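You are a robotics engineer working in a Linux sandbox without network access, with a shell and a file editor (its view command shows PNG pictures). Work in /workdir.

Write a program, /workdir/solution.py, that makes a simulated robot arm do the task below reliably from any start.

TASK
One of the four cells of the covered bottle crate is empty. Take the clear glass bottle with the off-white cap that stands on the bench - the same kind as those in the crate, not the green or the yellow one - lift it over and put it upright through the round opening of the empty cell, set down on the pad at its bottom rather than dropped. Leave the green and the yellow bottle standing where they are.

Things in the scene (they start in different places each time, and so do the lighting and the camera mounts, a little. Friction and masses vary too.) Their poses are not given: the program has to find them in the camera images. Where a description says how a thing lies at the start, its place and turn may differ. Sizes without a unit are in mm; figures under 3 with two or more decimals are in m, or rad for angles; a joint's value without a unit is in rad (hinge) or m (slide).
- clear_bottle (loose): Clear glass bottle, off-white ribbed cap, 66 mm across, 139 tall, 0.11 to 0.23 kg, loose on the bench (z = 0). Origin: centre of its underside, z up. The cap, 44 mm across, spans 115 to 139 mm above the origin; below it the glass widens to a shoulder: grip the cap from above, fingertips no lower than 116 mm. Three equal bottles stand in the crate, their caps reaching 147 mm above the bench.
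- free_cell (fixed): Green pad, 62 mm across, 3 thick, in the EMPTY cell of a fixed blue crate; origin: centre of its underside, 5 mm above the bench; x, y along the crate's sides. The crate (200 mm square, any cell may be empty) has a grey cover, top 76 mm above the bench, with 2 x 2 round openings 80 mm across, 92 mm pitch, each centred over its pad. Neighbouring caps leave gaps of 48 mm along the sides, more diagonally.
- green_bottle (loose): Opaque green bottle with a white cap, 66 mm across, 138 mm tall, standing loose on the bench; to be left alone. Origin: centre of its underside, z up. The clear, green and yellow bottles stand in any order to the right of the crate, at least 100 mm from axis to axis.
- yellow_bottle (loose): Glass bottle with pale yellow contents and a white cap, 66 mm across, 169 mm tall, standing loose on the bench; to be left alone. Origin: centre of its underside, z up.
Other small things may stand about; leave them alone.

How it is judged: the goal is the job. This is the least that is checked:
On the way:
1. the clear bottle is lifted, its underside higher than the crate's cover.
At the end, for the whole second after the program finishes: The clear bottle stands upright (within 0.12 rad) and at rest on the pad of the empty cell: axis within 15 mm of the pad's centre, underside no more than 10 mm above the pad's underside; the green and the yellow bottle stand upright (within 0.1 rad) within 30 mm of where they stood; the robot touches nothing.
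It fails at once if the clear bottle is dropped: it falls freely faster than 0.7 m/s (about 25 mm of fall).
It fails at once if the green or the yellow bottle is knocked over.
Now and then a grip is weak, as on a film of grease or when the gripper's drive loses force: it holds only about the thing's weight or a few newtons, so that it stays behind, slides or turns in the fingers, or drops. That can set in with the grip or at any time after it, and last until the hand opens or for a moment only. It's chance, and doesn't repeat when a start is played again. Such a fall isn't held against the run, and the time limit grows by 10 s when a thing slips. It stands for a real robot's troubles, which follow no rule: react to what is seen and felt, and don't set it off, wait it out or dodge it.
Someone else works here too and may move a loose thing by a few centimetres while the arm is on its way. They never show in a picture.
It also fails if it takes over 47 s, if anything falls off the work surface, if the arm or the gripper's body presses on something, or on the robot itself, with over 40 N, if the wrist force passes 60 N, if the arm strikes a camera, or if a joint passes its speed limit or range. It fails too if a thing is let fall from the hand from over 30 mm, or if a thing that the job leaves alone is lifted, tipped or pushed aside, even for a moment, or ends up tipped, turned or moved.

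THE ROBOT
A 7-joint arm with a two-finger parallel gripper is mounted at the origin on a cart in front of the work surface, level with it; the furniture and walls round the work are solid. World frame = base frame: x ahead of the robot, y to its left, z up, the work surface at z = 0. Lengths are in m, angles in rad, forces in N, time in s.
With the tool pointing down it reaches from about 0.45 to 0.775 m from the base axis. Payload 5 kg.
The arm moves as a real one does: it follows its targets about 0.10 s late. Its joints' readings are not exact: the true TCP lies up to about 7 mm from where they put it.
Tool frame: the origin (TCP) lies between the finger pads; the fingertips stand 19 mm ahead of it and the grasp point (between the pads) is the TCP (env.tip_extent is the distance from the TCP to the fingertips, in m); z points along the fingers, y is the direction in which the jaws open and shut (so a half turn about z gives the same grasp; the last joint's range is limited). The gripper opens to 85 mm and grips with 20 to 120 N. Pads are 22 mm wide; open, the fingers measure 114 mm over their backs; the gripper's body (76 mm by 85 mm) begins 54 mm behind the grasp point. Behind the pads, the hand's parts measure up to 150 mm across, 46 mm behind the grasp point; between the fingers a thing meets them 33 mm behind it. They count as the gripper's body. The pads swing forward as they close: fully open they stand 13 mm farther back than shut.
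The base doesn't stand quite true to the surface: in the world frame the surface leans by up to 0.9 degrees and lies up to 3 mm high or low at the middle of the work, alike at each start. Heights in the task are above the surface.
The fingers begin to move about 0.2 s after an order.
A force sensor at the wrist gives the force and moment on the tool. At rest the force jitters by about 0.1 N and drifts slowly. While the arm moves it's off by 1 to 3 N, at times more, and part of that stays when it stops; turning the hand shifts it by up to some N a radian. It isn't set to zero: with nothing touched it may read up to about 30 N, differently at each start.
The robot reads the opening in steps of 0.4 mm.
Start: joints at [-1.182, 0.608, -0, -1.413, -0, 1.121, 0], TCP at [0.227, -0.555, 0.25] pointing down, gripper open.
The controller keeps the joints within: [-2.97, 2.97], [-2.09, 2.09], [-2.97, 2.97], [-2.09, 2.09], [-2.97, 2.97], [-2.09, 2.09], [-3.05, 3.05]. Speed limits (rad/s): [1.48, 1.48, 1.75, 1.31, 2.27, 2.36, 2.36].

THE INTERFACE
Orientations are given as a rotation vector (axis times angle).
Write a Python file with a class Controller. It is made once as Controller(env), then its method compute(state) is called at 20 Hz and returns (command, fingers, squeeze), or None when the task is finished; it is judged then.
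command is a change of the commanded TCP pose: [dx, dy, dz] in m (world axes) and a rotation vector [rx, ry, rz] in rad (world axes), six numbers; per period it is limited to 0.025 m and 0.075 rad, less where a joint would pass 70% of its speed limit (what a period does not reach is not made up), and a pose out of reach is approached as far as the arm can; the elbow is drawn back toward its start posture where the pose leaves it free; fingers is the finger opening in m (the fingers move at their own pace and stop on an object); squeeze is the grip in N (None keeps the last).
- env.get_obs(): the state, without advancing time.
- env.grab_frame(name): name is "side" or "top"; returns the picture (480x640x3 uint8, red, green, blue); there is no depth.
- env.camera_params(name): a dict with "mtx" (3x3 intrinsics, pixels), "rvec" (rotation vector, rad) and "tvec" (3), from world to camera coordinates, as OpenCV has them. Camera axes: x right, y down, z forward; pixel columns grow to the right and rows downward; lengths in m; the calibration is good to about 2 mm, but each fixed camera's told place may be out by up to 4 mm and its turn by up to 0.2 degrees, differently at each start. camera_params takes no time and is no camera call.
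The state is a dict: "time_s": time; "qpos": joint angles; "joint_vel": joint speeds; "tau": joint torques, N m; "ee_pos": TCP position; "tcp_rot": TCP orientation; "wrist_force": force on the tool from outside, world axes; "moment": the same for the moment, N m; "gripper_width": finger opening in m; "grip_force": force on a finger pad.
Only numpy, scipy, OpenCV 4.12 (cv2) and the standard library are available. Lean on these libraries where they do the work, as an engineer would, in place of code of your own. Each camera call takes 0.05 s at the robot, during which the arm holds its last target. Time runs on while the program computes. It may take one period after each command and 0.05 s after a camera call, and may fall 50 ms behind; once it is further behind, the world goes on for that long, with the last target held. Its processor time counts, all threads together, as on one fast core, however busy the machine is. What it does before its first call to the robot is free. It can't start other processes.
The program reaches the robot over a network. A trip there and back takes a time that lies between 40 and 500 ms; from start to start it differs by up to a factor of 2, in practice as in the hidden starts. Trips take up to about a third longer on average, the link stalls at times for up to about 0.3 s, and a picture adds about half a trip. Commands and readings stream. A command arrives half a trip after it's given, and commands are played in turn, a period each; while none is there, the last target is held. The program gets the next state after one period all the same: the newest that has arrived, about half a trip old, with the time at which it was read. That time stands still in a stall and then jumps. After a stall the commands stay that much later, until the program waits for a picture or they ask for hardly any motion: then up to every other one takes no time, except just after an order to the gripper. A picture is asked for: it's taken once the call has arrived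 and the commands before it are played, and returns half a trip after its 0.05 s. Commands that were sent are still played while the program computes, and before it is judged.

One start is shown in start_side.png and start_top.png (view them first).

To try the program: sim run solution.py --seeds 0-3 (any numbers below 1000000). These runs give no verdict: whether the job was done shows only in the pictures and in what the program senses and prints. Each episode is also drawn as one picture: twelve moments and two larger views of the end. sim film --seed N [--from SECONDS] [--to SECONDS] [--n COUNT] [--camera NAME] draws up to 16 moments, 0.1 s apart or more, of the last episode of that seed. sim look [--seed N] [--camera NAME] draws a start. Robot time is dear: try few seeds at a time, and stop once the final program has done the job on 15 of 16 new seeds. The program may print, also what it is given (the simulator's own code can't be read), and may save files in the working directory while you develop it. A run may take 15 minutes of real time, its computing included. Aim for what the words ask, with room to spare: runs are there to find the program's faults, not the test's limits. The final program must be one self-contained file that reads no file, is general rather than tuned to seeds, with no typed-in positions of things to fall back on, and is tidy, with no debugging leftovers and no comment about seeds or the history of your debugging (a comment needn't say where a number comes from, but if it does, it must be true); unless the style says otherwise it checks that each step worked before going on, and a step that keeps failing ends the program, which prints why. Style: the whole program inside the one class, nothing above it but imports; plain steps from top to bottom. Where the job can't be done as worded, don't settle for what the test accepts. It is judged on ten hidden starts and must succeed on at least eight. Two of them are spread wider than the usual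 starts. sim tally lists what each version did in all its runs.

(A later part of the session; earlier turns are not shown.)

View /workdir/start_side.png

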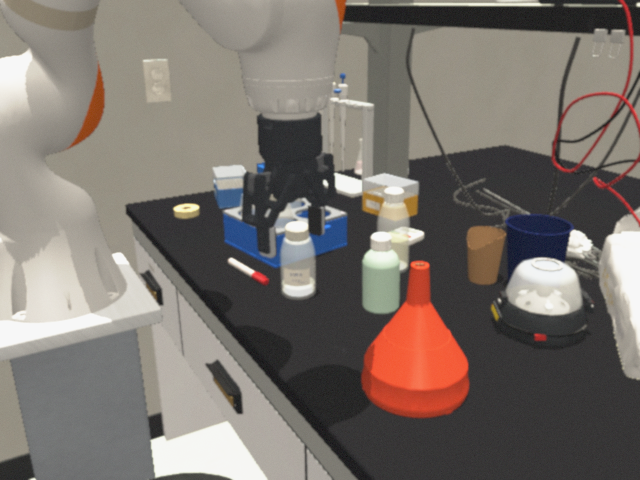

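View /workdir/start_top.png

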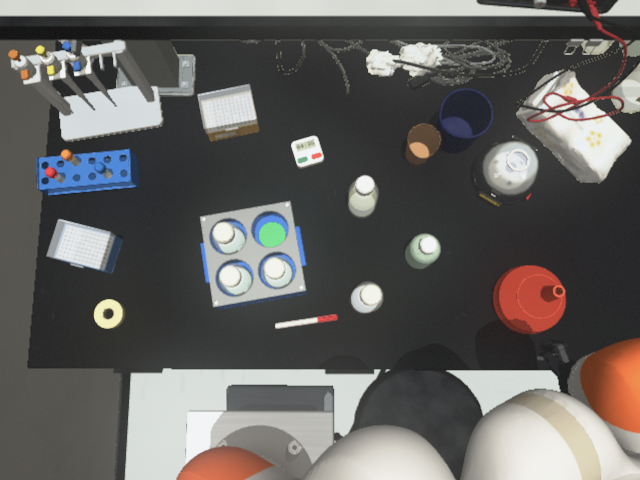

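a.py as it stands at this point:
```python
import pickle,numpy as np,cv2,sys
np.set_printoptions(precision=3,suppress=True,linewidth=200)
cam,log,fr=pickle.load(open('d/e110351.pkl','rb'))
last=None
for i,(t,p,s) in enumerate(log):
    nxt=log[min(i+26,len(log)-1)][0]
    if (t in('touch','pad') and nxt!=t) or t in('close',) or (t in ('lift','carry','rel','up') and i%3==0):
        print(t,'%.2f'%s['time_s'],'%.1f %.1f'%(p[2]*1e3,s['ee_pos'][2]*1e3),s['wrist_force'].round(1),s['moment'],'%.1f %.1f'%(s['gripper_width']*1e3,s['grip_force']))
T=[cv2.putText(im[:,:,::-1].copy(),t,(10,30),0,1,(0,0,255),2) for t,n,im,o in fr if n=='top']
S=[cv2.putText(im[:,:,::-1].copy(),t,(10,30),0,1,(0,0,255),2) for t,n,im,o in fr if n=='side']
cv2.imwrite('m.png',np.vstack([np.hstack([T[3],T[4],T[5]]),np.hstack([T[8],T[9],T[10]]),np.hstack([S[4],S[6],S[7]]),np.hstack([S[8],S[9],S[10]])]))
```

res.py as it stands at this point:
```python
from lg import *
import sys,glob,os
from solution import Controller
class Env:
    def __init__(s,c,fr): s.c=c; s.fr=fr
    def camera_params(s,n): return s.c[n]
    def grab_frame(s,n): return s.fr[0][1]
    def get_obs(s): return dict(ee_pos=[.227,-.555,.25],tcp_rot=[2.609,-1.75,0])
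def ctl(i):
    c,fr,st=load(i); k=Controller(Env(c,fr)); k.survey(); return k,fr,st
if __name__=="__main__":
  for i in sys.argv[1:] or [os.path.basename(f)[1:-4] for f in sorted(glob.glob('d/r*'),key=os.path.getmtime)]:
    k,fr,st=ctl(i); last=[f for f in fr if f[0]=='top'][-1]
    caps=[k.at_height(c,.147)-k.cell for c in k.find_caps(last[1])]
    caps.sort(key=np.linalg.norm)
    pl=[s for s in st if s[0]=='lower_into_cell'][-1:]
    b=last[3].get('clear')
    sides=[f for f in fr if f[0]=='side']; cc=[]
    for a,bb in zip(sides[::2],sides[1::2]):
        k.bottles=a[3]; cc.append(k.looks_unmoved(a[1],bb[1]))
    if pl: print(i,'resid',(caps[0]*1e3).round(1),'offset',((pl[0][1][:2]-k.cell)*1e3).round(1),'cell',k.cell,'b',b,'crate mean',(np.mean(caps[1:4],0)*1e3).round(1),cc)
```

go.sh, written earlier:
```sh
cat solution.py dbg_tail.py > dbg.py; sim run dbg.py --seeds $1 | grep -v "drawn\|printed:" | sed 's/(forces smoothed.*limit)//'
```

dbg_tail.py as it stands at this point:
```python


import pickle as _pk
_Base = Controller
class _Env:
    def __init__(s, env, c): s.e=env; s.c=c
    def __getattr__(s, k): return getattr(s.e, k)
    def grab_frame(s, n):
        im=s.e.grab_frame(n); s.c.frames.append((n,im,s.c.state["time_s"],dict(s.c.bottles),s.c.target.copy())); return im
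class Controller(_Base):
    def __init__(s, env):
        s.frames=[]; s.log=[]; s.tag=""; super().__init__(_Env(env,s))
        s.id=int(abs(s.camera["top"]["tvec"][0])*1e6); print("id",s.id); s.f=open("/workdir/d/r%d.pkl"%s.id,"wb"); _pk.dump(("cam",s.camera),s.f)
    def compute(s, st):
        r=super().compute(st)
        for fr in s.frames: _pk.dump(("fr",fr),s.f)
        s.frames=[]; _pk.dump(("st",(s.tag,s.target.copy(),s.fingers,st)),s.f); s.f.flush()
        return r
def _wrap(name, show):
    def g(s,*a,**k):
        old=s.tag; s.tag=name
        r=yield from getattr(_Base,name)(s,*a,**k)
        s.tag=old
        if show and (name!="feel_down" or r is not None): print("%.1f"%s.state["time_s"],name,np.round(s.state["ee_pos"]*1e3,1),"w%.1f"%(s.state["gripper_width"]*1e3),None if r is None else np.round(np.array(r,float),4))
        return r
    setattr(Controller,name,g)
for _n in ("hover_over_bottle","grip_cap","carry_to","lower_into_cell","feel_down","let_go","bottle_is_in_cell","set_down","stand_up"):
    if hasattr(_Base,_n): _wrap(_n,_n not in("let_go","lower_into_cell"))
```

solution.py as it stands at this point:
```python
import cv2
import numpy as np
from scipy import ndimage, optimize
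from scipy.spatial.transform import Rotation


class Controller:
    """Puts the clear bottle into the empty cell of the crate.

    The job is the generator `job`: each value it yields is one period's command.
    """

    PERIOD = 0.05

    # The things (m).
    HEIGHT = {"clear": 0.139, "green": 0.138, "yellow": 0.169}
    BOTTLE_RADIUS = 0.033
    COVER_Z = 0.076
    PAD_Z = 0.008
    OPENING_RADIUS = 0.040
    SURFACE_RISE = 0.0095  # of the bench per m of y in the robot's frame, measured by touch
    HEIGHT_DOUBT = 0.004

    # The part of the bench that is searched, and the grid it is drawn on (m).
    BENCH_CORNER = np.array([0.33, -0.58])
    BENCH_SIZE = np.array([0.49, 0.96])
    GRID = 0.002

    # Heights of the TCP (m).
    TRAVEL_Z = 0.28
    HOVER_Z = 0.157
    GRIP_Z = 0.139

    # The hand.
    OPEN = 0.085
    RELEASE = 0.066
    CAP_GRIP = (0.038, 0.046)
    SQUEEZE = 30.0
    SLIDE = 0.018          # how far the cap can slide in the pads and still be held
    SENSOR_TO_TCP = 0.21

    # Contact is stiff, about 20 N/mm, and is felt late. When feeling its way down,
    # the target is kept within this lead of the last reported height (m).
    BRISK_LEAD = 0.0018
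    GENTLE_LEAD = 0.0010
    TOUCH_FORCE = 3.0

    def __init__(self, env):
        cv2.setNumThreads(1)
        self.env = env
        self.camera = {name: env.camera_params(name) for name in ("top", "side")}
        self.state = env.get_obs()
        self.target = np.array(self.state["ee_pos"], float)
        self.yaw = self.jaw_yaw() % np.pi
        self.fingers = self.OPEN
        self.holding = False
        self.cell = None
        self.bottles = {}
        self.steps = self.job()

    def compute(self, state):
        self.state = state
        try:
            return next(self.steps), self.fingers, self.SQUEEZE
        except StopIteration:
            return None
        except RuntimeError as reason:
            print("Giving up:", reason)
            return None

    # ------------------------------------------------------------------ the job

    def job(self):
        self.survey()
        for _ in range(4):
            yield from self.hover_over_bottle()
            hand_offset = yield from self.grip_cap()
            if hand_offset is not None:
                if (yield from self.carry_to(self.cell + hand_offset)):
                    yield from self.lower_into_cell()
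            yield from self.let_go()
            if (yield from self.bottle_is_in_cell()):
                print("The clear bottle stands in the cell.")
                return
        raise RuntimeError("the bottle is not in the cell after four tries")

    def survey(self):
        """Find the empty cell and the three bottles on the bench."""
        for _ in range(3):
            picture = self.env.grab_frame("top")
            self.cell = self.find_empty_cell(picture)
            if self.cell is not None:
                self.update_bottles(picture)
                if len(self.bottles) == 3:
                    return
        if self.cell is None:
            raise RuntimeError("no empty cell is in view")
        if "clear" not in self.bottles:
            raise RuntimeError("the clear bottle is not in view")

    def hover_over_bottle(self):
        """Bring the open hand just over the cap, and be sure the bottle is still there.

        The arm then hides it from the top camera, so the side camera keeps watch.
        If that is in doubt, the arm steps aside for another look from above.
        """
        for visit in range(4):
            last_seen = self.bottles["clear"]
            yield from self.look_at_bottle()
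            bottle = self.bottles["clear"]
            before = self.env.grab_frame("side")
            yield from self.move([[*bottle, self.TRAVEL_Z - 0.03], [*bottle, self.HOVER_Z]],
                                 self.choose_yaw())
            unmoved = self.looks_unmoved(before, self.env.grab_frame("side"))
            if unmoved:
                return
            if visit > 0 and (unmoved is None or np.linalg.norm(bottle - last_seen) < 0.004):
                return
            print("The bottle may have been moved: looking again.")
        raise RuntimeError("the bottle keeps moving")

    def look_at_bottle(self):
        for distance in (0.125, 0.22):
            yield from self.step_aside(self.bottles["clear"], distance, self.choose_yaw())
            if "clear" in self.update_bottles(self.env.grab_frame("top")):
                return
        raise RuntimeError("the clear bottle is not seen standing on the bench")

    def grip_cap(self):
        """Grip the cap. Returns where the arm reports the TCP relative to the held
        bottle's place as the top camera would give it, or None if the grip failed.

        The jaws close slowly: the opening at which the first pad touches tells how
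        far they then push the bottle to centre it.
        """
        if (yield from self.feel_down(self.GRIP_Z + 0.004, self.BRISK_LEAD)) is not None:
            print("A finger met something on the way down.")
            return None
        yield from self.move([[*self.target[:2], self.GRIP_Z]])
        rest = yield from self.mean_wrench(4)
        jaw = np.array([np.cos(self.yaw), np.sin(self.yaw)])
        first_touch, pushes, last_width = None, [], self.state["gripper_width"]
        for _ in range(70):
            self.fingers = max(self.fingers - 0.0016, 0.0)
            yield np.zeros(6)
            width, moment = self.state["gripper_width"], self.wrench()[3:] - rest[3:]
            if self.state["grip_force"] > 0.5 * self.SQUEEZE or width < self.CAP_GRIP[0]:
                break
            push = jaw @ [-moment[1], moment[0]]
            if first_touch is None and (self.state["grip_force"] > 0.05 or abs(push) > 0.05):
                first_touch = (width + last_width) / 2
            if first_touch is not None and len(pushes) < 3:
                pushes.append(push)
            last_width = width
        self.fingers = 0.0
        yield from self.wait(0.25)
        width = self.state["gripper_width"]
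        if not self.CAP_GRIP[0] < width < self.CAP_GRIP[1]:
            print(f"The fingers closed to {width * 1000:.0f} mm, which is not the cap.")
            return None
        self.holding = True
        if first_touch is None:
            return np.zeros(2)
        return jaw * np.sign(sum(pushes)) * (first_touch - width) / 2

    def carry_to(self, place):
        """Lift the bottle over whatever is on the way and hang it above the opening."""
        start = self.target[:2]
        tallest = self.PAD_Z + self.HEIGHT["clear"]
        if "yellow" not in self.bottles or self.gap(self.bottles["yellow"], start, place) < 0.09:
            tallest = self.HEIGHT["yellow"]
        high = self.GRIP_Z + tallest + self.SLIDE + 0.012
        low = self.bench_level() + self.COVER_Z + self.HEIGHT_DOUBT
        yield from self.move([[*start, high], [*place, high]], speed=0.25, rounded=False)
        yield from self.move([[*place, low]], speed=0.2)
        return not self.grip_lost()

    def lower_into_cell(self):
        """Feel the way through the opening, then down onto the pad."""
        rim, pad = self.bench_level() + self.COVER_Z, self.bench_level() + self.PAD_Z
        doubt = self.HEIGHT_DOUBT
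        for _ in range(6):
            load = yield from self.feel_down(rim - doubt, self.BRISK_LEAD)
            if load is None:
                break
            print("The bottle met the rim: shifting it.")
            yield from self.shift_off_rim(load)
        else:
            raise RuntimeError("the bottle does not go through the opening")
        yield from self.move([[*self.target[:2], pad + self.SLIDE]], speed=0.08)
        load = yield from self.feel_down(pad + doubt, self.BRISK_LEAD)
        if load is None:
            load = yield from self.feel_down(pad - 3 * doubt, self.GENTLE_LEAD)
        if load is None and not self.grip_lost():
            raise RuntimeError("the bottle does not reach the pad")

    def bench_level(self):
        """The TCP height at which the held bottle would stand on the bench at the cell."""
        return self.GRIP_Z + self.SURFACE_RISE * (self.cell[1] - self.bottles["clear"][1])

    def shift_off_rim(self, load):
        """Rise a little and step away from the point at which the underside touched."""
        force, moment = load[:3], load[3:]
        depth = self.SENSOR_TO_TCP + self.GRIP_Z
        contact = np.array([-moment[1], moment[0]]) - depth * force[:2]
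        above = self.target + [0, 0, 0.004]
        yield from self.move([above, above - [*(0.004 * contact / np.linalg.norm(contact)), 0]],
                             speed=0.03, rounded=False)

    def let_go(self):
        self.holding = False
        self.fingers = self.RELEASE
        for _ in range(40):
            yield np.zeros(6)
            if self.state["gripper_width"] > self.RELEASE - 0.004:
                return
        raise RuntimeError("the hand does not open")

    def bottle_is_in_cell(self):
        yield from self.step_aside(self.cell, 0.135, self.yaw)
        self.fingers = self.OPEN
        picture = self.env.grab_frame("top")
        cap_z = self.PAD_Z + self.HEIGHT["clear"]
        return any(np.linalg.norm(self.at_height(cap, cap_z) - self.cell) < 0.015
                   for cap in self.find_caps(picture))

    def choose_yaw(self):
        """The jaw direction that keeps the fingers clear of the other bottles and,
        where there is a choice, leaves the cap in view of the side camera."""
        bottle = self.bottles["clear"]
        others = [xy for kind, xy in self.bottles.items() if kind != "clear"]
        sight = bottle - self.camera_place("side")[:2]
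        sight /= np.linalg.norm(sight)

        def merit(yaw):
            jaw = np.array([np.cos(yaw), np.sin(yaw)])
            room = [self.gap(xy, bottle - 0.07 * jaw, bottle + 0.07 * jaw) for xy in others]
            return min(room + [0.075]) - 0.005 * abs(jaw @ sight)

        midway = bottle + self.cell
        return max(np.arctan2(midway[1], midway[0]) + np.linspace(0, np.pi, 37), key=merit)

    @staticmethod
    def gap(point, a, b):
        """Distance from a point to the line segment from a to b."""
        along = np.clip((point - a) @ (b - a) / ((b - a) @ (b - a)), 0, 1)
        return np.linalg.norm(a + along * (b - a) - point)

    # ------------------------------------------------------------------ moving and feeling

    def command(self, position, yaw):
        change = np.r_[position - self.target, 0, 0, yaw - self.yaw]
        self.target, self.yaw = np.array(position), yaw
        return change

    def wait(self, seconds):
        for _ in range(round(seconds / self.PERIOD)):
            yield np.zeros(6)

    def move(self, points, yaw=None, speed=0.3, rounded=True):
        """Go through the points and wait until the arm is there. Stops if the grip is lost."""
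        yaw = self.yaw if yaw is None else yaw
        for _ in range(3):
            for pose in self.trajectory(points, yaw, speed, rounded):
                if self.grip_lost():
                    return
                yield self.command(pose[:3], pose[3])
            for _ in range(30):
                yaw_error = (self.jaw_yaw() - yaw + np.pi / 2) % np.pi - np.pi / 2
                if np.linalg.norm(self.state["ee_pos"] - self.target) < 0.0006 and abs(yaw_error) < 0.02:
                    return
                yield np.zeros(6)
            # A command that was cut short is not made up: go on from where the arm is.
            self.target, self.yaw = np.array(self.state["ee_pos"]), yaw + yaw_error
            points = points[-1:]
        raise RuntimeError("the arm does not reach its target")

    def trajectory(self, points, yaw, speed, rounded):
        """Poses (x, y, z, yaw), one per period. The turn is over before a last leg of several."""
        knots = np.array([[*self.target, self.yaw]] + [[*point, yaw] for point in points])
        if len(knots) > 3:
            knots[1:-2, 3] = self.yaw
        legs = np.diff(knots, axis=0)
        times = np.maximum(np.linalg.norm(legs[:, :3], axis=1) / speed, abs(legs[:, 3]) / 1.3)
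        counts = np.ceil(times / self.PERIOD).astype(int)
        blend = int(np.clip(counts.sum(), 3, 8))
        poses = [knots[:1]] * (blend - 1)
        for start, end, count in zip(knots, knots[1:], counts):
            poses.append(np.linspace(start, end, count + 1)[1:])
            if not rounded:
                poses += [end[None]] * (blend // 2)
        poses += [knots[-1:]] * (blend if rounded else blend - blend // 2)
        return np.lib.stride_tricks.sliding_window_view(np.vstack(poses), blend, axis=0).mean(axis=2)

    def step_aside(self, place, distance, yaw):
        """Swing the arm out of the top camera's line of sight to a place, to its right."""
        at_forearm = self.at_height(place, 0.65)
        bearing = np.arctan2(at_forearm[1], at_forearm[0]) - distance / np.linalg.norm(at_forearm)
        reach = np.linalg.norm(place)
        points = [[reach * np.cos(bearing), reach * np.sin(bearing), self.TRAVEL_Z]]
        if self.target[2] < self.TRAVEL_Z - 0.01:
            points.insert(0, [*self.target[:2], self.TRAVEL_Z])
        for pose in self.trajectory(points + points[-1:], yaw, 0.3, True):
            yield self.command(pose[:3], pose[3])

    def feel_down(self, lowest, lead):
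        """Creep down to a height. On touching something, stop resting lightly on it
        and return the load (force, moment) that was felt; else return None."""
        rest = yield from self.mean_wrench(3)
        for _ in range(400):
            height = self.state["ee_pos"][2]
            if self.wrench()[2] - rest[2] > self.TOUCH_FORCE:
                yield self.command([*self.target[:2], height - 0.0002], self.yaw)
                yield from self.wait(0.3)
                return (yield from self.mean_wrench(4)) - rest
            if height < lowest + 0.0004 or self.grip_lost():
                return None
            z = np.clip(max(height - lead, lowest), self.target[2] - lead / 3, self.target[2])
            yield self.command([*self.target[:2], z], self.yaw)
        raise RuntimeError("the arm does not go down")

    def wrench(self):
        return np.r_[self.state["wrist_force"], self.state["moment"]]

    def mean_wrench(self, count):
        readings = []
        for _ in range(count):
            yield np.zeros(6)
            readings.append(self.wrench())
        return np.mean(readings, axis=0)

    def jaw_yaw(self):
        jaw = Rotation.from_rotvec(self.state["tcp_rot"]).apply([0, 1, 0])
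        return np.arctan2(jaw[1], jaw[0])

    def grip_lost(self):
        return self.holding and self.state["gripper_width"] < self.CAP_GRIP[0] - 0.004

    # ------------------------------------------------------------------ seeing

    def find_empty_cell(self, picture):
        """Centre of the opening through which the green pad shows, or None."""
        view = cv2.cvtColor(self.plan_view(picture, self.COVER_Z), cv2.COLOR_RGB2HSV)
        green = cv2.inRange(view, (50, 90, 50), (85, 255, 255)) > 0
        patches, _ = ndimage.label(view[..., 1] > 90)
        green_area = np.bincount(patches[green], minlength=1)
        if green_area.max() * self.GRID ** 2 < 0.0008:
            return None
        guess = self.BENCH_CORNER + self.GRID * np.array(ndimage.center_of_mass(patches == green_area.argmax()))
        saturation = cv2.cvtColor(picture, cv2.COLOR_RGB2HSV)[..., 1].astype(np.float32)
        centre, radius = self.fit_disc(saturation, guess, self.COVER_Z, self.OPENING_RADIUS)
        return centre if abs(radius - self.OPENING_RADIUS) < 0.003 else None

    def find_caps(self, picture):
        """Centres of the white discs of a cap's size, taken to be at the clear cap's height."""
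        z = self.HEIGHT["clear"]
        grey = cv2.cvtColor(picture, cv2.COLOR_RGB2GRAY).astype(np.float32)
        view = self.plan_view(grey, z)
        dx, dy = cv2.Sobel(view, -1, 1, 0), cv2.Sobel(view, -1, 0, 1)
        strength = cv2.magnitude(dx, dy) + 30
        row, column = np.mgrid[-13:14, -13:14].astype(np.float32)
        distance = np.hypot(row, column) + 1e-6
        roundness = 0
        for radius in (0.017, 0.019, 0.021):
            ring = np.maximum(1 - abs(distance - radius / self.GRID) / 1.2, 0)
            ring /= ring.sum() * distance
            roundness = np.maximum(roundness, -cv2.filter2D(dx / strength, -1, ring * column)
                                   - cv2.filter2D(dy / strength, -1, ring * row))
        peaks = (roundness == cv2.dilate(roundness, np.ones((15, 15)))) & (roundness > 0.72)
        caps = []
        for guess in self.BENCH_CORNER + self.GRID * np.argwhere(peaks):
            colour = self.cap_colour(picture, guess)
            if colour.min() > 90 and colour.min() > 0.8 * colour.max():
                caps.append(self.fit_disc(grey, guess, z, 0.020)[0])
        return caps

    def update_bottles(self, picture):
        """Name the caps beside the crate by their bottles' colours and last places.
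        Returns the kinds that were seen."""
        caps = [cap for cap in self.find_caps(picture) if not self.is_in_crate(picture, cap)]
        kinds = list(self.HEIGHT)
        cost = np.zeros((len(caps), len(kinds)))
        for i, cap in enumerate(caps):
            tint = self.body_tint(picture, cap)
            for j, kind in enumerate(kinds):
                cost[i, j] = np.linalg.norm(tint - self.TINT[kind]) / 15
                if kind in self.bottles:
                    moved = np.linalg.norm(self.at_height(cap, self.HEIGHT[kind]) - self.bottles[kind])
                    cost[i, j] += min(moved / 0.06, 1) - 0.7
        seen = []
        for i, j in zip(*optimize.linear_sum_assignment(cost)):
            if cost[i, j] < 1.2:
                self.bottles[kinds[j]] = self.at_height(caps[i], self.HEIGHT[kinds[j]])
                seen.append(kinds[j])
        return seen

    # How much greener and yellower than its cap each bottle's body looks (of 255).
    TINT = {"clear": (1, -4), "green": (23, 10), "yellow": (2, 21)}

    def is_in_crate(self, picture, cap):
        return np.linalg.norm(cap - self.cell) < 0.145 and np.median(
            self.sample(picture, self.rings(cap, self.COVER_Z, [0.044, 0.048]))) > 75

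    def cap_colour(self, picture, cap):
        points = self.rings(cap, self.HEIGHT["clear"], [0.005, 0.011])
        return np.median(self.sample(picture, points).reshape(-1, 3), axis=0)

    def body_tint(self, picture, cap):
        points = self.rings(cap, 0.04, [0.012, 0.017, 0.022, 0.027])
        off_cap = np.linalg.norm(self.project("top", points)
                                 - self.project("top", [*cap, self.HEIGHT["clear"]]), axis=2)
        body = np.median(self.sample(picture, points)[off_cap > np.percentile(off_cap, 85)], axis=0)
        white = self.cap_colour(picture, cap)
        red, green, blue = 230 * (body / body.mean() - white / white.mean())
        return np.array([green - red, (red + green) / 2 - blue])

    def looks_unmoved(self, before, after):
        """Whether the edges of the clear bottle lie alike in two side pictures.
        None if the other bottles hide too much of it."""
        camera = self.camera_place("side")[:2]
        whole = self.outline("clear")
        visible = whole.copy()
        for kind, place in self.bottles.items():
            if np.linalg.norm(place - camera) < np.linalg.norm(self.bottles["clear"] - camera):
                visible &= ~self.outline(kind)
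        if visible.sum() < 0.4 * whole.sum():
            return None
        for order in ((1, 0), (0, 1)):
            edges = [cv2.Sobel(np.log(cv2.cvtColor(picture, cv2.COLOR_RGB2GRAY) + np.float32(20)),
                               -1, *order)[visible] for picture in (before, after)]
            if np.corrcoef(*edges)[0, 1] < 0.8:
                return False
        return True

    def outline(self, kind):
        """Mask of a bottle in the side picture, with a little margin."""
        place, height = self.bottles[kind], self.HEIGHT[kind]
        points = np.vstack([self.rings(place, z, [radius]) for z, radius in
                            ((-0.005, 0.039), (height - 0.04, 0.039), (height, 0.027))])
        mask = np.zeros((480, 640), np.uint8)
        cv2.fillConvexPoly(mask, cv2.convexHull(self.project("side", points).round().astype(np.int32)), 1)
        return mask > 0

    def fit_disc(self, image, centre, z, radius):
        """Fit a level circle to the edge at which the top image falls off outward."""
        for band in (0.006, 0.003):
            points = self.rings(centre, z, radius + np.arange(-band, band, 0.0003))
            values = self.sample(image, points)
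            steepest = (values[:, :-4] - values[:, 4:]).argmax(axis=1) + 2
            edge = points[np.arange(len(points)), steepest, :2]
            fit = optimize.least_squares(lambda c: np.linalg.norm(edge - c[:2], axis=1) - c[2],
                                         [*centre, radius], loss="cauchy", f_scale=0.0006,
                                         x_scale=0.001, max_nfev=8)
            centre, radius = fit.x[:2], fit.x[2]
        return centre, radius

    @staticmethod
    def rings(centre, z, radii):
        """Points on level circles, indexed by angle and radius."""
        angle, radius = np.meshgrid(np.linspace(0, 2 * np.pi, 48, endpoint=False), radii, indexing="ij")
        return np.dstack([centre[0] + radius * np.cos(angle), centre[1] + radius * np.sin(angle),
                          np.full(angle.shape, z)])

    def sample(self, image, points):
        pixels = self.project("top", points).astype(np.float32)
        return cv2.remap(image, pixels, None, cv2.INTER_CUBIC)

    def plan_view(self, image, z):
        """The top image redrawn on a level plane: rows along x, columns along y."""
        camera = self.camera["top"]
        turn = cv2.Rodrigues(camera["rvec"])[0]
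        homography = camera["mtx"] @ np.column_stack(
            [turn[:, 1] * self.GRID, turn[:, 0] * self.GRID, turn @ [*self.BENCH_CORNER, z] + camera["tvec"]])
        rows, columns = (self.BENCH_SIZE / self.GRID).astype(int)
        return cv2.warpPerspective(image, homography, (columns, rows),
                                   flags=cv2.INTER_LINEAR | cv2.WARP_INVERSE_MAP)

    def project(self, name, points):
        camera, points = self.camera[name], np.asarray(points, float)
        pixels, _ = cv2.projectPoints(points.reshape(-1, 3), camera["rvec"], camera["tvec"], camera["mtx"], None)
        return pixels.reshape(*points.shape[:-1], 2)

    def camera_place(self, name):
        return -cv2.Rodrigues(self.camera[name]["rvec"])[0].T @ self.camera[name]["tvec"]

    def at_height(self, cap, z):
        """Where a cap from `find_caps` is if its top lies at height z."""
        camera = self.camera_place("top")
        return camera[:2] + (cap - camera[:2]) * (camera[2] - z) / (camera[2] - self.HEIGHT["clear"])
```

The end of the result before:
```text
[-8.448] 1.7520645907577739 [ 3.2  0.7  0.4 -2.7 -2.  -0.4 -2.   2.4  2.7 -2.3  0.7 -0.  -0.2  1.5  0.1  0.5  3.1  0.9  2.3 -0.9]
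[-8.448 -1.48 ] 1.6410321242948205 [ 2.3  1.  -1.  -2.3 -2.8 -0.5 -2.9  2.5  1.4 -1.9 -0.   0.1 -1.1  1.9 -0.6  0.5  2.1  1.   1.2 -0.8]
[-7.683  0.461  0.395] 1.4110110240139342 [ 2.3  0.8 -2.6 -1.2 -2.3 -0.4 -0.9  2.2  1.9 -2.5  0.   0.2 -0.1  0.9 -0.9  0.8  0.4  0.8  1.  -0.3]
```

```bash
cd /workdir; cat > solution.py <<'E'
import cv2
import numpy as np
from scipy import ndimage, optimize
from scipy.spatial.transform import Rotation


class Controller:
    """Puts the clear bottle into the empty cell of the crate.

    The steps are in the generator `job`: each value it yields is one period's command.
    Places are (x, y) as the top camera gives them. Lengths are in m.
    """

    PERIOD = 0.05

    # The things.
    HEIGHT = {"clear": 0.139, "green": 0.138, "yellow": 0.169}
    # How much greener and how much yellower than its cap a bottle's body looks (of 255).
    TINT = {"clear": (2, -3), "green": (23, 10), "yellow": (2, 21)}
    CAP_WIDTH = 0.042  # as the gripper reads it
    FOOT_RADIUS = 0.032
    OPENING_RADIUS = 0.040
    COVER_Z = 0.076
    PAD_Z = 0.008

    # The part of the bench that is searched, and the grid it is drawn on.
    BENCH_CORNER = np.array([0.33, -0.58])
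    BENCH_SIZE = np.array([0.49, 0.96])
    GRID = 0.002

    # Calibration of the robot, from trial runs.
    REACH_ERROR = 0.0065   # the TCP is this much nearer the base axis than it reads
    BENCH_RISE = 0.0095    # the bench rises this much per m of y
    HEIGHT_DOUBT = 0.004
    SENSOR_TO_TCP = 0.18

    # Heights of the TCP.
    TRAVEL_Z = 0.28
    HOVER_Z = 0.157
    GRIP_Z = 0.139

    # The hand.
    OPEN = 0.085
    RELEASE = 0.066
    SQUEEZE = 30.0
    SLIDE = 0.018  # how far the cap can slide in the pads and still be held

    # Contact is stiff, about 20 N/mm, and is felt late. So while the hand feels its way
    # down, its target leads the last reported height by no more than one of these.
    BRISK_LEAD = 0.0018
    GENTLE_LEAD = 0.0010
    TOUCH_FORCE = 3.0

    def __init__(self, env):
        cv2.setNumThreads(1)
        self.env = env
        self.camera = {name: env.camera_params(name) for name in ("top", "side")}
        self.state = env.get_obs()
        self.target = np.array(self.state["ee_pos"], float)
        self.yaw = self.jaw_yaw() % np.pi
        self.fingers = self.OPEN
        self.holding = False
        self.grip_was_weak = False
        self.cell = None
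        self.bottles = {}
        self.foot_offset = np.zeros(2)
        self.steps = self.job()

    def compute(self, state):
        self.state = state
        if self.holding and state["grip_force"] < self.SQUEEZE / 2:
            self.grip_was_weak = True
        try:
            return next(self.steps), self.fingers, self.SQUEEZE
        except StopIteration:
            return None
        except RuntimeError as reason:
            print("Giving up:", reason)
            return None

    # ------------------------------------------------------------------ the job

    def job(self):
        self.survey()
        for _ in range(4):
            yield from self.hover_over_bottle()
            if not (yield from self.grip_cap()):
                continue
            if (yield from self.carry_to_cell()):
                yield from self.lower_into_cell()
            if self.grip_lost():
                print("The bottle slipped out of the hand.")
                self.bottles["clear"] = np.array(self.state["ee_pos"][:2])
            yield from self.let_go()
            at_cell = np.linalg.norm(self.target[:2] - self.cell) < 0.07
            if at_cell and (yield from self.bottle_is_in_cell()):
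                print("The clear bottle stands in the cell.")
                return
        raise RuntimeError("the bottle is not in the cell after four tries")

    def survey(self):
        """Find the empty cell and the bottles on the bench."""
        for _ in range(3):
            picture = self.env.grab_frame("top")
            self.cell = self.find_empty_cell(picture)
            if self.cell is not None and len(self.update_bottles(picture)) == 3:
                return
        if self.cell is None:
            raise RuntimeError("no empty cell is in view")
        if "clear" not in self.bottles:
            raise RuntimeError("the clear bottle is not in view")

    def hover_over_bottle(self):
        """Bring the open hand just over the cap, and be sure the bottle is still there.

        The arm then hides it from the top camera, so the side camera keeps watch.
        If that leaves a doubt, the arm steps aside for another look from above.
        """
        for visit in range(4):
            last_seen = self.bottles["clear"]
            yield from self.look_at_bottle()
            bottle = self.bottles["clear"]
            before = self.env.grab_frame("side")
            over = self.arm_place(bottle)
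            yield from self.move([[*over, self.TRAVEL_Z - 0.03], [*over, self.HOVER_Z]], self.choose_yaw())
            unmoved = self.looks_unmoved(before, self.env.grab_frame("side"))
            if unmoved:
                return
            if visit > 0 and (unmoved is None or np.linalg.norm(bottle - last_seen) < 0.004):
                return
            print("The bottle may have been moved: looking again.")
        raise RuntimeError("the bottle keeps moving")

    def look_at_bottle(self):
        for distance in (0.125, 0.22):
            yield from self.step_aside(self.bottles["clear"], distance, self.choose_yaw())
            self.fingers = self.OPEN
            picture = self.env.grab_frame("top")
            if "clear" in self.update_bottles(picture):
                self.foot_offset = self.find_foot_offset(picture)
                return
        raise RuntimeError("the clear bottle is not seen standing on the bench")

    def grip_cap(self):
        """Go down round the cap, centre the jaws on it and grip. Returns whether that worked."""
        if (yield from self.feel_down(self.GRIP_Z + 0.004, self.BRISK_LEAD)) is not None:
            print("A finger met something on the way down.")
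            return False
        yield from self.move([[*self.target[:2], self.GRIP_Z]])
        yield from self.centre_on_cap()
        for _ in range(2):
            self.fingers = 0.0
            for _ in range(25):
                yield np.zeros(6)
                if self.state["grip_force"] > 0.8 * self.SQUEEZE:
                    break
            yield from self.wait(0.15)
            width, force = self.state["gripper_width"], self.state["grip_force"]
            on_cap = abs(width - self.CAP_WIDTH) < 0.004
            if on_cap and force > 0.8 * self.SQUEEZE:
                self.holding, self.grip_was_weak = True, False
                return True
            print(f"No good grip: {width * 1000:.0f} mm, {force:.0f} N.")
            yield from self.let_go()
            if not on_cap:
                break
        return False

    def centre_on_cap(self):
        """Close slowly until a pad touches. The opening then tells how far off centre
        the cap is, and the moment at the wrist tells to which side."""
        jaw = np.array([np.cos(self.yaw), np.sin(self.yaw)])
        rest = yield from self.mean_wrench(3)

        def push(wrench):
            return jaw @ [rest[4] - wrench[4], wrench[3] - rest[3]]

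        for _ in range(60):
            last_width = self.state["gripper_width"]
            self.fingers = max(self.fingers - 0.0016, 0.0)
            yield np.zeros(6)
            width = (last_width + self.state["gripper_width"]) / 2
            if width < self.CAP_WIDTH + 0.003:
                return
            if self.state["grip_force"] > 0.05 or abs(push(self.wrench())) > 0.06:
                break
        self.fingers = width + 0.002
        side = np.sign(push(self.wrench()) + push((yield from self.mean_wrench(1))))
        yield from self.move([self.target + [*(side * jaw * (width - self.CAP_WIDTH) / 2), 0]])

    def carry_to_cell(self):
        """Lift the bottle over whatever is on the way and hang it above the opening.
        Returns whether it is still in the hand."""
        start = self.target[:2]
        hand_offset = start - self.arm_place(self.bottles["clear"])
        # The foot has to pass the rim first, then the body above it, which leans toward the cap.
        end = self.arm_place(self.cell) + hand_offset - 0.75 * self.foot_offset
        tallest = self.PAD_Z + self.HEIGHT["clear"]
        if "yellow" not in self.bottles or self.gap(self.bottles["yellow"], start, end) < 0.09:
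            tallest = self.HEIGHT["yellow"]
        high = self.GRIP_Z + tallest + self.SLIDE + 0.012
        yield from self.move([[*start, high], [*end, high]], speed=0.25, rounded=False)
        low = self.bench_level() + self.COVER_Z + self.HEIGHT_DOUBT + self.SLIDE * self.grip_was_weak
        yield from self.move([[*end, low]], speed=0.2)
        return not self.grip_lost()

    def lower_into_cell(self):
        """Feel the way through the opening, then down onto the pad."""
        through = self.bench_level() + self.COVER_Z - 0.012
        pad = self.bench_level() + self.PAD_Z
        for _ in range(6):
            load = yield from self.feel_down(through, self.BRISK_LEAD)
            if load is None:
                break
            yield from self.shift_off_rim(load)
        else:
            raise RuntimeError("the bottle does not go through the opening")
        yield from self.move([[*self.target[:2], pad + self.SLIDE]], speed=0.08)
        for _ in range(3):
            load = yield from self.feel_down(pad + self.HEIGHT_DOUBT, self.BRISK_LEAD)
            if load is None:
                load = yield from self.feel_down(pad - 3 * self.HEIGHT_DOUBT, self.GENTLE_LEAD)
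            if self.grip_lost():
                return
            if load is None:
                # A weak grip lets the pads slide down the cap before the touch is felt.
                if self.grip_was_weak:
                    return
                break
            if np.linalg.norm(load[:2]) < 0.6 * load[2]:
                return
            yield from self.shift_off_rim(load)
        raise RuntimeError("the bottle does not come to rest on the pad")

    def shift_off_rim(self, load):
        """Rise a little and step away from the side on which the bottle touched."""
        print("The bottle met the rim: shifting it.")
        force, moment = load[:3], load[3:]
        lever = np.array([-moment[1], moment[0]]) - (self.SENSOR_TO_TCP + self.GRIP_Z) * force[:2]
        away = force[:2] - lever / self.FOOT_RADIUS
        above = self.target + [0, 0, 0.003]
        yield from self.move([above, above + [*(0.0045 * away / np.linalg.norm(away)), 0]],
                             speed=0.03, rounded=False)

    def let_go(self):
        self.holding = False
        self.fingers = self.RELEASE
        for _ in range(40):
            yield np.zeros(6)
            if self.state["gripper_width"] > self.RELEASE - 0.004:
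                return
        raise RuntimeError("the hand does not open")

    def bottle_is_in_cell(self):
        cap_z = self.PAD_Z + self.HEIGHT["clear"]
        for distance in (0.135, 0.2):
            yield from self.step_aside(self.cell, distance, self.yaw)
            picture = self.env.grab_frame("top")
            if any(np.linalg.norm(self.at_height(cap, cap_z) - self.cell) < 0.015
                   for cap in self.find_caps(picture)):
                return True
            if self.find_empty_cell(picture) is not None:
                break
        return False

    def choose_yaw(self):
        """The jaw direction that keeps the fingers clear of the other bottles and,
        where there is a choice, leaves the cap in view of the side camera."""
        bottle = self.bottles["clear"]
        others = [place for kind, place in self.bottles.items() if kind != "clear"]
        sight = bottle - self.camera_place("side")[:2]
        sight /= np.linalg.norm(sight)

        def merit(yaw):
            jaw = np.array([np.cos(yaw), np.sin(yaw)])
            room = [self.gap(place, bottle - 0.07 * jaw, bottle + 0.07 * jaw) for place in others]
            return min(room + [0.075]) - 0.005 * abs(jaw @ sight)

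        # This half turn keeps the last joint near the middle of its range.
        midway = bottle + self.cell
        return max(np.arctan2(midway[1], midway[0]) + np.linspace(0, np.pi, 37), key=merit)

    def arm_place(self, place):
        """What the arm reads when the TCP is over a place."""
        return place * (1 + self.REACH_ERROR / np.linalg.norm(place))

    def bench_level(self):
        """The TCP height at which the held bottle would stand on the bench at the cell."""
        return self.GRIP_Z + self.BENCH_RISE * (self.cell[1] - self.bottles["clear"][1])

    @staticmethod
    def gap(point, a, b):
        """Distance from a point to the line segment from a to b."""
        along = np.clip((point - a) @ (b - a) / ((b - a) @ (b - a)), 0, 1)
        return np.linalg.norm(a + along * (b - a) - point)

    # ------------------------------------------------------------------ moving and feeling

    def command(self, position, yaw):
        change = np.r_[position - self.target, 0, 0, yaw - self.yaw]
        self.target, self.yaw = np.array(position), yaw
        return change

    def wait(self, seconds):
        for _ in range(round(seconds / self.PERIOD)):
            yield np.zeros(6)

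    def move(self, points, yaw=None, speed=0.3, rounded=True):
        """Go through the points and wait until the arm is there. Stops if the grip is lost."""
        yaw = self.yaw if yaw is None else yaw
        for _ in range(3):
            for pose in self.trajectory(points, yaw, speed, rounded):
                if self.grip_lost():
                    return
                yield self.command(pose[:3], pose[3])
            for _ in range(30):
                yaw_error = (self.jaw_yaw() - yaw + np.pi / 2) % np.pi - np.pi / 2
                if np.linalg.norm(self.state["ee_pos"] - self.target) < 0.0006 and abs(yaw_error) < 0.02:
                    return
                yield np.zeros(6)
            # A command that was cut short is not made up: go on from where the arm is.
            self.target, self.yaw = np.array(self.state["ee_pos"]), yaw + yaw_error
            points = points[-1:]
        raise RuntimeError("the arm does not reach its target")

    def trajectory(self, points, yaw, speed, rounded, turn_leg=0):
        """Smoothed poses (x, y, z, yaw), one per period. The hand turns during one leg."""
        knots = np.array([[*point, yaw] for point in [self.target, *points]])
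        knots[:turn_leg + 1, 3] = self.yaw
        legs = np.diff(knots, axis=0)
        times = np.maximum(np.linalg.norm(legs[:, :3], axis=1) / speed, abs(legs[:, 3]) / 1.3)
        counts = np.ceil(times / self.PERIOD).astype(int)
        blend = int(np.clip(counts.sum(), 3, 8))
        pause = 0 if rounded else blend // 2
        poses = [knots[0]] * (blend - 1)
        for start, end, count in zip(knots, knots[1:], counts):
            poses += [*np.linspace(start, end, count + 1)[1:]] + [end] * pause
        poses += [knots[-1]] * (blend - pause)
        return np.lib.stride_tricks.sliding_window_view(np.array(poses), blend, axis=0).mean(axis=2)

    def step_aside(self, place, distance, yaw):
        """Rise, and swing the arm to the right of the top camera's line of sight to a place."""
        at_forearm = self.at_height(place, 0.65)
        bearing = np.arctan2(at_forearm[1], at_forearm[0]) - distance / np.linalg.norm(at_forearm)
        aside = np.linalg.norm(place) * np.array([np.cos(bearing), np.sin(bearing)])
        points = [[*self.target[:2], self.TRAVEL_Z], [*aside, self.TRAVEL_Z]]
        for pose in self.trajectory(points, yaw, 0.3, True, turn_leg=1):
            yield self.command(pose[:3], pose[3])

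    def feel_down(self, lowest, lead):
        """Creep down to a height. On touching something, come to rest lightly on it
        and return the load (force, moment) that is felt; else return None."""
        rest = yield from self.mean_wrench(3)
        for _ in range(400):
            height = self.state["ee_pos"][2]
            load = self.wrench() - rest
            if np.linalg.norm(load[:3]) > self.TOUCH_FORCE:
                yield self.command([*self.target[:2], height - 0.0002], self.yaw)
                return (yield from self.mean_wrench(8)) - rest
            if height < lowest + 0.0004 or self.grip_lost():
                return None
            z = np.clip(max(height - lead, lowest), self.target[2] - lead / 3, self.target[2])
            yield self.command([*self.target[:2], z], self.yaw)
        raise RuntimeError("the arm does not go down")

    def wrench(self):
        return np.r_[self.state["wrist_force"], self.state["moment"]]

    def mean_wrench(self, count):
        readings = []
        for _ in range(count):
            yield np.zeros(6)
            readings.append(self.wrench())
        return np.mean(readings, axis=0)

    def jaw_yaw(self):
        jaw = Rotation.from_rotvec(self.state["tcp_rot"]).apply([0, 1, 0])
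        return np.arctan2(jaw[1], jaw[0])

    def grip_lost(self):
        return self.holding and self.state["gripper_width"] < self.CAP_WIDTH - 0.008

    # ------------------------------------------------------------------ seeing

    def find_empty_cell(self, picture):
        """Centre of the opening through which the green pad shows, or None."""
        view = cv2.cvtColor(self.plan_view(picture, self.COVER_Z), cv2.COLOR_RGB2HSV)
        green = cv2.inRange(view, (50, 90, 50), (85, 255, 255)) > 0
        patches, _ = ndimage.label(view[..., 1] > 90)
        green_area = np.bincount(patches[green], minlength=1)
        if green_area.max() * self.GRID ** 2 < 0.0008:
            return None
        middle = np.array(ndimage.center_of_mass(patches == green_area.argmax()))
        saturation = cv2.cvtColor(picture, cv2.COLOR_RGB2HSV)[..., 1].astype(np.float32)
        centre, radius = self.fit_disc(saturation, self.BENCH_CORNER + self.GRID * middle,
                                       self.COVER_Z, self.OPENING_RADIUS)
        return centre if abs(radius - self.OPENING_RADIUS) < 0.003 else None

    def find_caps(self, picture):
        """Centres of the white discs of a cap's size, taken to be at the clear cap's height."""
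        z = self.HEIGHT["clear"]
        grey = cv2.cvtColor(picture, cv2.COLOR_RGB2GRAY).astype(np.float32)
        view = self.plan_view(grey, z)
        dx, dy = cv2.Sobel(view, -1, 1, 0), cv2.Sobel(view, -1, 0, 1)
        strength = cv2.magnitude(dx, dy) + 30
        row, column = np.mgrid[-13:14, -13:14].astype(np.float32)
        distance = np.hypot(row, column) + 1e-6
        roundness = 0  # 1 where the brightness falls outward all round a ring
        for radius in (0.017, 0.019, 0.021):
            ring = np.maximum(1 - abs(distance - radius / self.GRID) / 1.2, 0)
            ring /= ring.sum() * distance
            roundness = np.maximum(roundness, -cv2.filter2D(dx / strength, -1, ring * column)
                                   - cv2.filter2D(dy / strength, -1, ring * row))
        peaks = (roundness == cv2.dilate(roundness, np.ones((15, 15)))) & (roundness > 0.72)
        caps = []
        for guess in self.BENCH_CORNER + self.GRID * np.argwhere(peaks):
            colour = self.cap_colour(picture, guess)
            if colour.min() > 90 and colour.min() > 0.8 * colour.max():
                caps.append(self.fit_disc(grey, guess, z, 0.020)[0])
        return caps

    def update_bottles(self, picture):
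        """Name the caps beside the crate by their bottles' colours and last places.
        Returns the kinds that were seen."""
        caps = [cap for cap in self.find_caps(picture) if not self.is_in_crate(picture, cap)]
        kinds = list(self.HEIGHT)
        cost = np.zeros((len(caps), len(kinds)))
        for i, cap in enumerate(caps):
            tint = self.body_tint(picture, cap)
            for j, kind in enumerate(kinds):
                cost[i, j] = np.linalg.norm(tint - self.TINT[kind]) / 15
                if kind in self.bottles:
                    moved = np.linalg.norm(self.at_height(cap, self.HEIGHT[kind]) - self.bottles[kind])
                    cost[i, j] += min(moved / 0.06, 1) - 0.7
        seen = []
        for i, j in zip(*optimize.linear_sum_assignment(np.minimum(cost, 1.2))):
            if cost[i, j] < 1.2:
                self.bottles[kinds[j]] = self.at_height(caps[i], self.HEIGHT[kinds[j]])
                seen.append(kinds[j])
        return seen

    def is_in_crate(self, picture, cap):
        """Whether a cap is near the empty cell and has the light cover round it."""
        around = self.sample(picture, self.rings(cap, self.COVER_Z, [0.044, 0.048]))
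        return np.linalg.norm(cap - self.cell) < 0.145 and np.median(around) > 75

    def cap_colour(self, picture, cap):
        points = self.rings(cap, self.HEIGHT["clear"], [0.005, 0.011])
        return np.median(self.sample(picture, points).reshape(-1, 3), axis=0)

    def body_tint(self, picture, cap):
        points = self.rings(cap, 0.04, [0.012, 0.017, 0.022, 0.027])
        off_cap = np.linalg.norm(self.project("top", points)
                                 - self.project("top", [*cap, self.HEIGHT["clear"]]), axis=2)
        body = np.median(self.sample(picture, points)[off_cap > np.percentile(off_cap, 85)], axis=0)
        white = self.cap_colour(picture, cap)
        red, green, blue = 230 * (body / body.mean() - white / white.mean())
        return np.array([green - red, (red + green) / 2 - blue])

    def find_foot_offset(self, picture):
        """Where the clear bottle's foot is from its cap: the bottle is skewed by some mm.
        Only the half of the foot that faces the camera shows against the bench."""
        cap = foot = self.bottles["clear"]
        grey = np.minimum(cv2.cvtColor(picture, cv2.COLOR_RGB2GRAY), 130).astype(np.float32)
        toward_camera = self.camera_place("top")[:2] - cap
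        for band in (0.009, 0.004):
            edge = self.edge_points(grey, foot, 0.006, self.FOOT_RADIUS, band)
            edge = edge[(edge - foot) @ toward_camera > 0]
            foot = self.robust_fit(lambda c: np.linalg.norm(edge - c, axis=1) - self.FOOT_RADIUS, foot)
        return foot - cap if np.linalg.norm(foot - cap) < 0.008 else np.zeros(2)

    def looks_unmoved(self, before, after):
        """Whether the edges of the clear bottle lie alike in two side pictures.
        None if the other bottles hide too much of it."""
        camera = self.camera_place("side")[:2]
        whole = self.outline("clear", before.shape[:2])
        visible = whole.copy()
        for kind, place in self.bottles.items():
            if np.linalg.norm(place - camera) < np.linalg.norm(self.bottles["clear"] - camera):
                visible &= ~self.outline(kind, before.shape[:2])
        if visible.sum() < 0.4 * whole.sum():
            return None
        images = [np.log(cv2.cvtColor(picture, cv2.COLOR_RGB2GRAY) + np.float32(20))
                  for picture in (before, after)]
        return all(np.corrcoef([cv2.Sobel(image, -1, *order)[visible] for image in images])[0, 1] > 0.8
                   for order in ((1, 0), (0, 1)))

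    def outline(self, kind, shape):
        """Mask of a bottle in the side picture, with a little margin."""
        place, height = self.bottles[kind], self.HEIGHT[kind]
        points = np.vstack([self.rings(place, z, [radius]) for z, radius in
                            ((-0.005, 0.039), (height - 0.04, 0.039), (height, 0.027))])
        hull = cv2.convexHull(self.project("side", points).round().astype(np.int32))
        return cv2.fillConvexPoly(np.zeros(shape, np.uint8), hull, 1) > 0

    def fit_disc(self, image, centre, z, radius):
        """Centre and radius of a level disc that is brighter than its surroundings."""
        for band in (0.006, 0.003):
            edge = self.edge_points(image, centre, z, radius, band)
            circle = self.robust_fit(lambda c: np.linalg.norm(edge - c[:2], axis=1) - c[2], [*centre, radius])
            centre, radius = circle[:2], circle[2]
        return centre, radius

    def edge_points(self, image, centre, z, radius, band):
        """Where the top image falls most steeply along each ray across a level circle."""
        points = self.rings(centre, z, radius + np.arange(-band, band, 0.0003))
        values = self.sample(image, points)
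        steepest = (values[:, :-4] - values[:, 4:]).argmax(axis=1) + 2
        return points[np.arange(len(points)), steepest, :2]

    @staticmethod
    def robust_fit(errors, guess):
        return optimize.least_squares(errors, guess, loss="cauchy", f_scale=0.0007,
                                      x_scale=0.001, max_nfev=12).x

    @staticmethod
    def rings(centre, z, radii):
        """Points on level circles, indexed by angle and radius."""
        angle, radius = np.meshgrid(np.linspace(0, 2 * np.pi, 48, endpoint=False), radii, indexing="ij")
        return np.dstack([centre[0] + radius * np.cos(angle), centre[1] + radius * np.sin(angle),
                          np.full(angle.shape, z)])

    def sample(self, image, points):
        return cv2.remap(image, self.project("top", points).astype(np.float32), None, cv2.INTER_CUBIC)

    def plan_view(self, image, z):
        """The top image redrawn on a level plane: rows along x, columns along y."""
        camera = self.camera["top"]
        turn = cv2.Rodrigues(camera["rvec"])[0]
        corner = turn @ [*self.BENCH_CORNER, z] + camera["tvec"]
        homography = camera["mtx"] @ np.column_stack([turn[:, 1] * self.GRID, turn[:, 0] * self.GRID, corner])
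        rows, columns = (self.BENCH_SIZE / self.GRID).astype(int)
        return cv2.warpPerspective(image, homography, (columns, rows),
                                   flags=cv2.INTER_LINEAR | cv2.WARP_INVERSE_MAP)

    def project(self, name, points):
        camera, points = self.camera[name], np.asarray(points, float)
        pixels, _ = cv2.projectPoints(points.reshape(-1, 3), camera["rvec"], camera["tvec"], camera["mtx"], None)
        return pixels.reshape(*points.shape[:-1], 2)

    def camera_place(self, name):
        return -cv2.Rodrigues(self.camera[name]["rvec"])[0].T @ self.camera[name]["tvec"]

    def at_height(self, place, z):
        """Where the top camera's ray to a place at the clear cap's height passes height z."""
        camera = self.camera_place("top")
        return camera[:2] + (place - camera[:2]) * (camera[2] - z) / (camera[2] - self.HEIGHT["clear"])
E
sed -i 's/"grip_cap","carry_to"/"grip_cap","centre_on_cap","carry_to_cell"/' dbg_tail.py
cat > res2.py <<'E'
from res import *
for i in sys.argv[1:] or [os.path.basename(f)[1:-4] for f in sorted(glob.glob('d/r*'),key=os.path.getmtime)]:
    k,fr,st=ctl(i); tops=[f for f in fr if f[0]=='top']; last=tops[-1]
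    pl=[s for s in st if s[0]=='lower_into_cell'][-1:]
    if not pl: continue
    for f in tops[:-1]:
        if 'clear' in k.update_bottles(f[1]): o=k.find_foot_offset(f[1])
    res=min([k.at_height(c,.151+.0095*k.cell[1])-k.cell for c in k.find_caps(last[1])],key=np.linalg.norm)
    g=[s for s in st if s[0]=='grip_cap'][-1][1][:2]-k.arm_place(last[3]['clear'])
    end=[s for s in st if s[0]=='let_go'][-1][3]['ee_pos'][2]
    others=[(np.linalg.norm(k.bottles[n]-v)*1e3).round(1) for n,v in fr[1][3].items() if n!='clear']
    print(i,'foot',(o*1e3).round(1),'%.1f'%(np.linalg.norm(o)*1e3),'hand',(g*1e3).round(1),'aim err',((res+.75*o)*1e3).round(1),'foot err %.1f'%(np.linalg.norm(res+o)*1e3),'z err %.1f'%((end-k.bench_level()-.008)*1e3),*others)
E
python3 - <<'E'
from res import *
for i in (102014,110351,104720,97955,106146,106417,127367,132650,102674,119414,115083,107767):
    k,fr,st=ctl(i); o=k.find_foot_offset(fr[0][1])*1e3; print(o.round(1),np.linalg.norm(o).round(1),end='; ')
E
mkdir -p old; mv d/r* old/; sh go.sh 4-5; sh go.sh 11-16; python3 res2.py
```

```text
[-1.  -3.2] 3.4; [0.  2.2] 2.2; [1.9 5.5] 5.9; [ 3.3 -4.7] 5.8; [-0.4 -5.2] 5.2; [5.4 2.8] 6.0; [-1.3  2.7] 3.0; [-0.8  3.2] 3.3; [-2.6 -1. ] 2.7; [3.6 4.5] 5.8; [ 4.6 -0.3] 4.6; [-2.4 -1.1] 2.6; seed 4: ran (30.19 s, 0.38 s of it while the program computed)
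  peaks : {'wrist_N': 16.33, 'joint_speed': 0.42}
    id 106417
    The bottle may have been moved: looking again.
    8.6 hover_over_bottle [ 590.1 -275.6  157.4] w85.1 None
    13.5 centre_on_cap [ 593.2 -276.8  139. ] w51.0 None
    14.1 grip_cap [ 593.8 -277.   139.2] w42.3 1.0
    18.4 carry_to_cell [560.6  61.7 222.4] w42.3 1.0
    26.4 feel_down [560.7  61.6 149.7] w42.3 [-1.4522 -1.7951 11.7417 -0.3146  0.5031  0.0223]
    28.6 bottle_is_in_cell [ 527.4 -175.6  280. ] w65.9 1.0
    The clear bottle stands in the cell.
seed 5: ran (40.28 s, 0.31 s of it while the program computed)
  peaks : {'wrist_N': 24.37, 'joint_speed': 0.46}
    id 106146
    6.1 hover_over_bottle [ 560.2 -380.9  157.2] w85.1 None
    11.2 centre_on_cap [ 560.3 -380.9  139. ] w42.7 None
    11.4 grip_cap [ 560.3 -381.   139.2] w41.9 1.0
    11.9 carry_to_cell [ 560.2 -380.9  164. ] w32.5 0.0
    The bottle slipped out of the hand.
    17.5 hover_over_bottle [ 560.3 -380.9  157.2] w85.1 None
    22.5 centre_on_cap [ 560.3 -380.9  139. ] w43.5 None
    22.7 grip_cap [ 560.4 -381.   139.2] w41.9 1.0
    27.4 carry_to_cell [510.5  54.7 223.5] w41.9 1.0
    36.2 feel_down [510.7  54.7 149.8] w41.9 [-2.17550e+00  2.38000e-02  1.58462e+01  3.63000e-02  6.06600e-01
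     -5.90000e-03]
    38.4 bottle_is_in_cell [ 480.2 -127.   280. ] w65.9 1.0
    The clear bottle stands in the cell.
2 run
seed 11: ran (28.67 s, 0.33 s of it while the program computed)
  peaks : {'wrist_N': 24.27, 'joint_speed': 0.41}
    id 115083
    5.3 hover_over_bottle [ 513.2 -248.3  157.1] w85.1 None
    11.2 centre_on_cap [ 515.6 -248.7  139. ] w49.4 None
    11.8 grip_cap [ 515.9 -248.8  139.3] w41.9 1.0
    16.6 carry_to_cell [650.1 188.4 223.3] w41.6 1.0
    24.4 feel_down [650.2 188.6 157.9] w41.6 [-2.89700e+00  1.40370e+00  1.46457e+01  2.95500e-01  7.84700e-01
     -3.40000e-03]
    26.9 bottle_is_in_cell [660.4 -86.9 280. ] w65.9 1.0
    The clear bottle stands in the cell.
seed 12: ran (28.03 s, 0.18 s of it while the program computed)
  peaks : {'wrist_N': 21.94, 'joint_speed': 0.44}
    id 132510
    4.8 hover_over_bottle [ 428.8 -323.5  157.2] w85.1 None
    10.3 centre_on_cap [ 427.3 -322.8  139. ] w47.8 None
    10.9 grip_cap [ 427.1 -322.7  139.2] w41.9 1.0
    15.3 carry_to_cell [500.5  30.1 222.8] w41.6 1.0
    24.1 feel_down [500.7  30.  150.6] w41.6 [-2.0795 -2.1634 15.034  -0.421   0.6818  0.0269]
    26.4 bottle_is_in_cell [ 455.9 -187.8  280. ] w65.9 1.0
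    The clear bottle stands in the cell.
seed 13: ran (35.1 s, 0.51 s of it while the program computed)
  peaks : {'wrist_N': 21.55, 'joint_speed': 0.39}; upsets: ['clear_bottle was moved 32 mm at 4.1 s']
    id 97082
    The bottle may have been moved: looking again.
    9.2 hover_over_bottle [ 621.4 -253.7  157.5] w85.1 None
    15.5 centre_on_cap [ 618.8 -251.2  139. ] w52.5 None
    16.3 grip_cap [ 618.5 -250.9  139.2] w42.3 1.0
    20.6 carry_to_cell [571.1  84.6 222.3] w42.3 1.0
    31.0 feel_down [571.2  84.7 149.6] w42.3 [-3.18900e+00  1.27200e-01  1.53511e+01  2.98000e-02  7.75200e-01
      5.50000e-03]
    33.3 bottle_is_in_cell [ 549.9 -161.   280. ] w65.9 1.0
    The clear bottle stands in the cell.
seed 14: ran (30.75 s, 0.22 s of it while the program computed)
  peaks : {'wrist_N': 27.0, 'joint_speed': 0.63}
    id 96716
    4.7 hover_over_bottle [ 573.2 -417.3  157.4] w85.1 None
    10.6 centre_on_cap [ 574.4 -418.1  139. ] w47.4 None
    11.2 grip_cap [ 574.8 -418.4  139.2] w41.9 1.0
    16.6 carry_to_cell [398.9 208.6 225.3] w41.9 1.0
    26.5 feel_down [399.  208.7 150.7] w41.9 [-2.05390e+00 -2.26440e+00  1.73487e+01 -5.20700e-01  6.00300e-01
      6.20000e-03]
    29.0 bottle_is_in_cell [433.1 -64.  280. ] w65.9 1.0
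    The clear bottle stands in the cell.
seed 15: ran (32.26 s, 0.53 s of it while the program computed)
  peaks : {'wrist_N': 17.62, 'joint_speed': 0.4}
    id 102310
    The bottle may have been moved: looking again.
    9.0 hover_over_bottle [ 558.4 -228.3  157.3] w85.1 None
    14.5 centre_on_cap [ 556.8 -228.   139. ] w48.2 None
    15.2 grip_cap [ 556.5 -228.   139.2] w42.3 1.0
    19.7 carry_to_cell [575.8 184.8 223.1] w42.3 1.0
    28.2 feel_down [575.9 184.9 151.3] w42.3 [-2.6771e+00 -7.0030e-01  1.1444e+01 -1.9750e-01  6.5110e-01  6.3000e-03]
    30.6 bottle_is_in_cell [ 592.  -105.1  280. ] w65.9 1.0
    The clear bottle stands in the cell.
seed 16: ran (30.87 s, 0.54 s of it while the program computed)
  peaks : {'wrist_N': 12.57, 'joint_speed': 0.39}; upsets: ['clear_bottle was moved 20 mm at 3.9 s']
    id 108935
    The bottle may have been moved: looking again.
    8.7 hover_over_bottle [ 507.1 -241.2  157.2] w85.1 None
    13.9 centre_on_cap [ 504.2 -237.8  139. ] w53.7 None
    14.6 grip_cap [ 503.9 -237.4  139.2] w42.3 1.0
    18.7 carry_to_cell [605.9  86.1 222.6] w41.9 1.0
    26.8 feel_down [606.1  86.2 151. ] w41.9 [-1.3208  1.4107  9.4911  0.2792  0.3375 -0.0152]
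    29.1 bottle_is_in_cell [ 582.5 -166.   280. ] w65.9 1.0
    The clear bottle stands in the cell.
6 run
106417 foot [5.4 2.3] 5.8 hand [ 3.5 -1.3] aim err [ 1.5 -2.8] foot err 3.6 z err -0.7 0.1 0.6
106146 foot [ 0.4 -5. ] 5.0 hand [0. 0.] aim err [ 0.5 -1.9] foot err 3.2 z err -1.4 0.1 0.1
132510 foot [0.  3.4] 3.4 hand [-1.7  0.9] aim err [ 0.2 -0.3] foot err 0.6 z err 0.1 0.1 0.2
115083 foot [ 4.3 -0.6] 4.3 hand [ 2.6 -0.4] aim err [-5.5  1.5] foot err 4.6 z err 6.6 0.2 2.0
97082 foot [6.1 1.8] 6.3 hand [-3.1  2.9] aim err [-2.5  1.4] foot err 2.1 z err -0.8 0.0 0.2
96716 foot [3.5 2.2] 4.2 hand [ 1.4 -1. ] aim err [-2.9 -1.3] foot err 2.1 z err -2.3 5.0 0.1
108935 foot [ 2.2 -3.4] 4.0 hand [-3.4  3.8] aim err [-3.2  2.1] foot err 3.0 z err 0.8 0.3 0.1
102310 foot [5.4 3.9] 6.7 hand [-2.1  0.4] aim err [-3.  -0.5] foot err 1.7 z err 0.3 0.0 0.2
```

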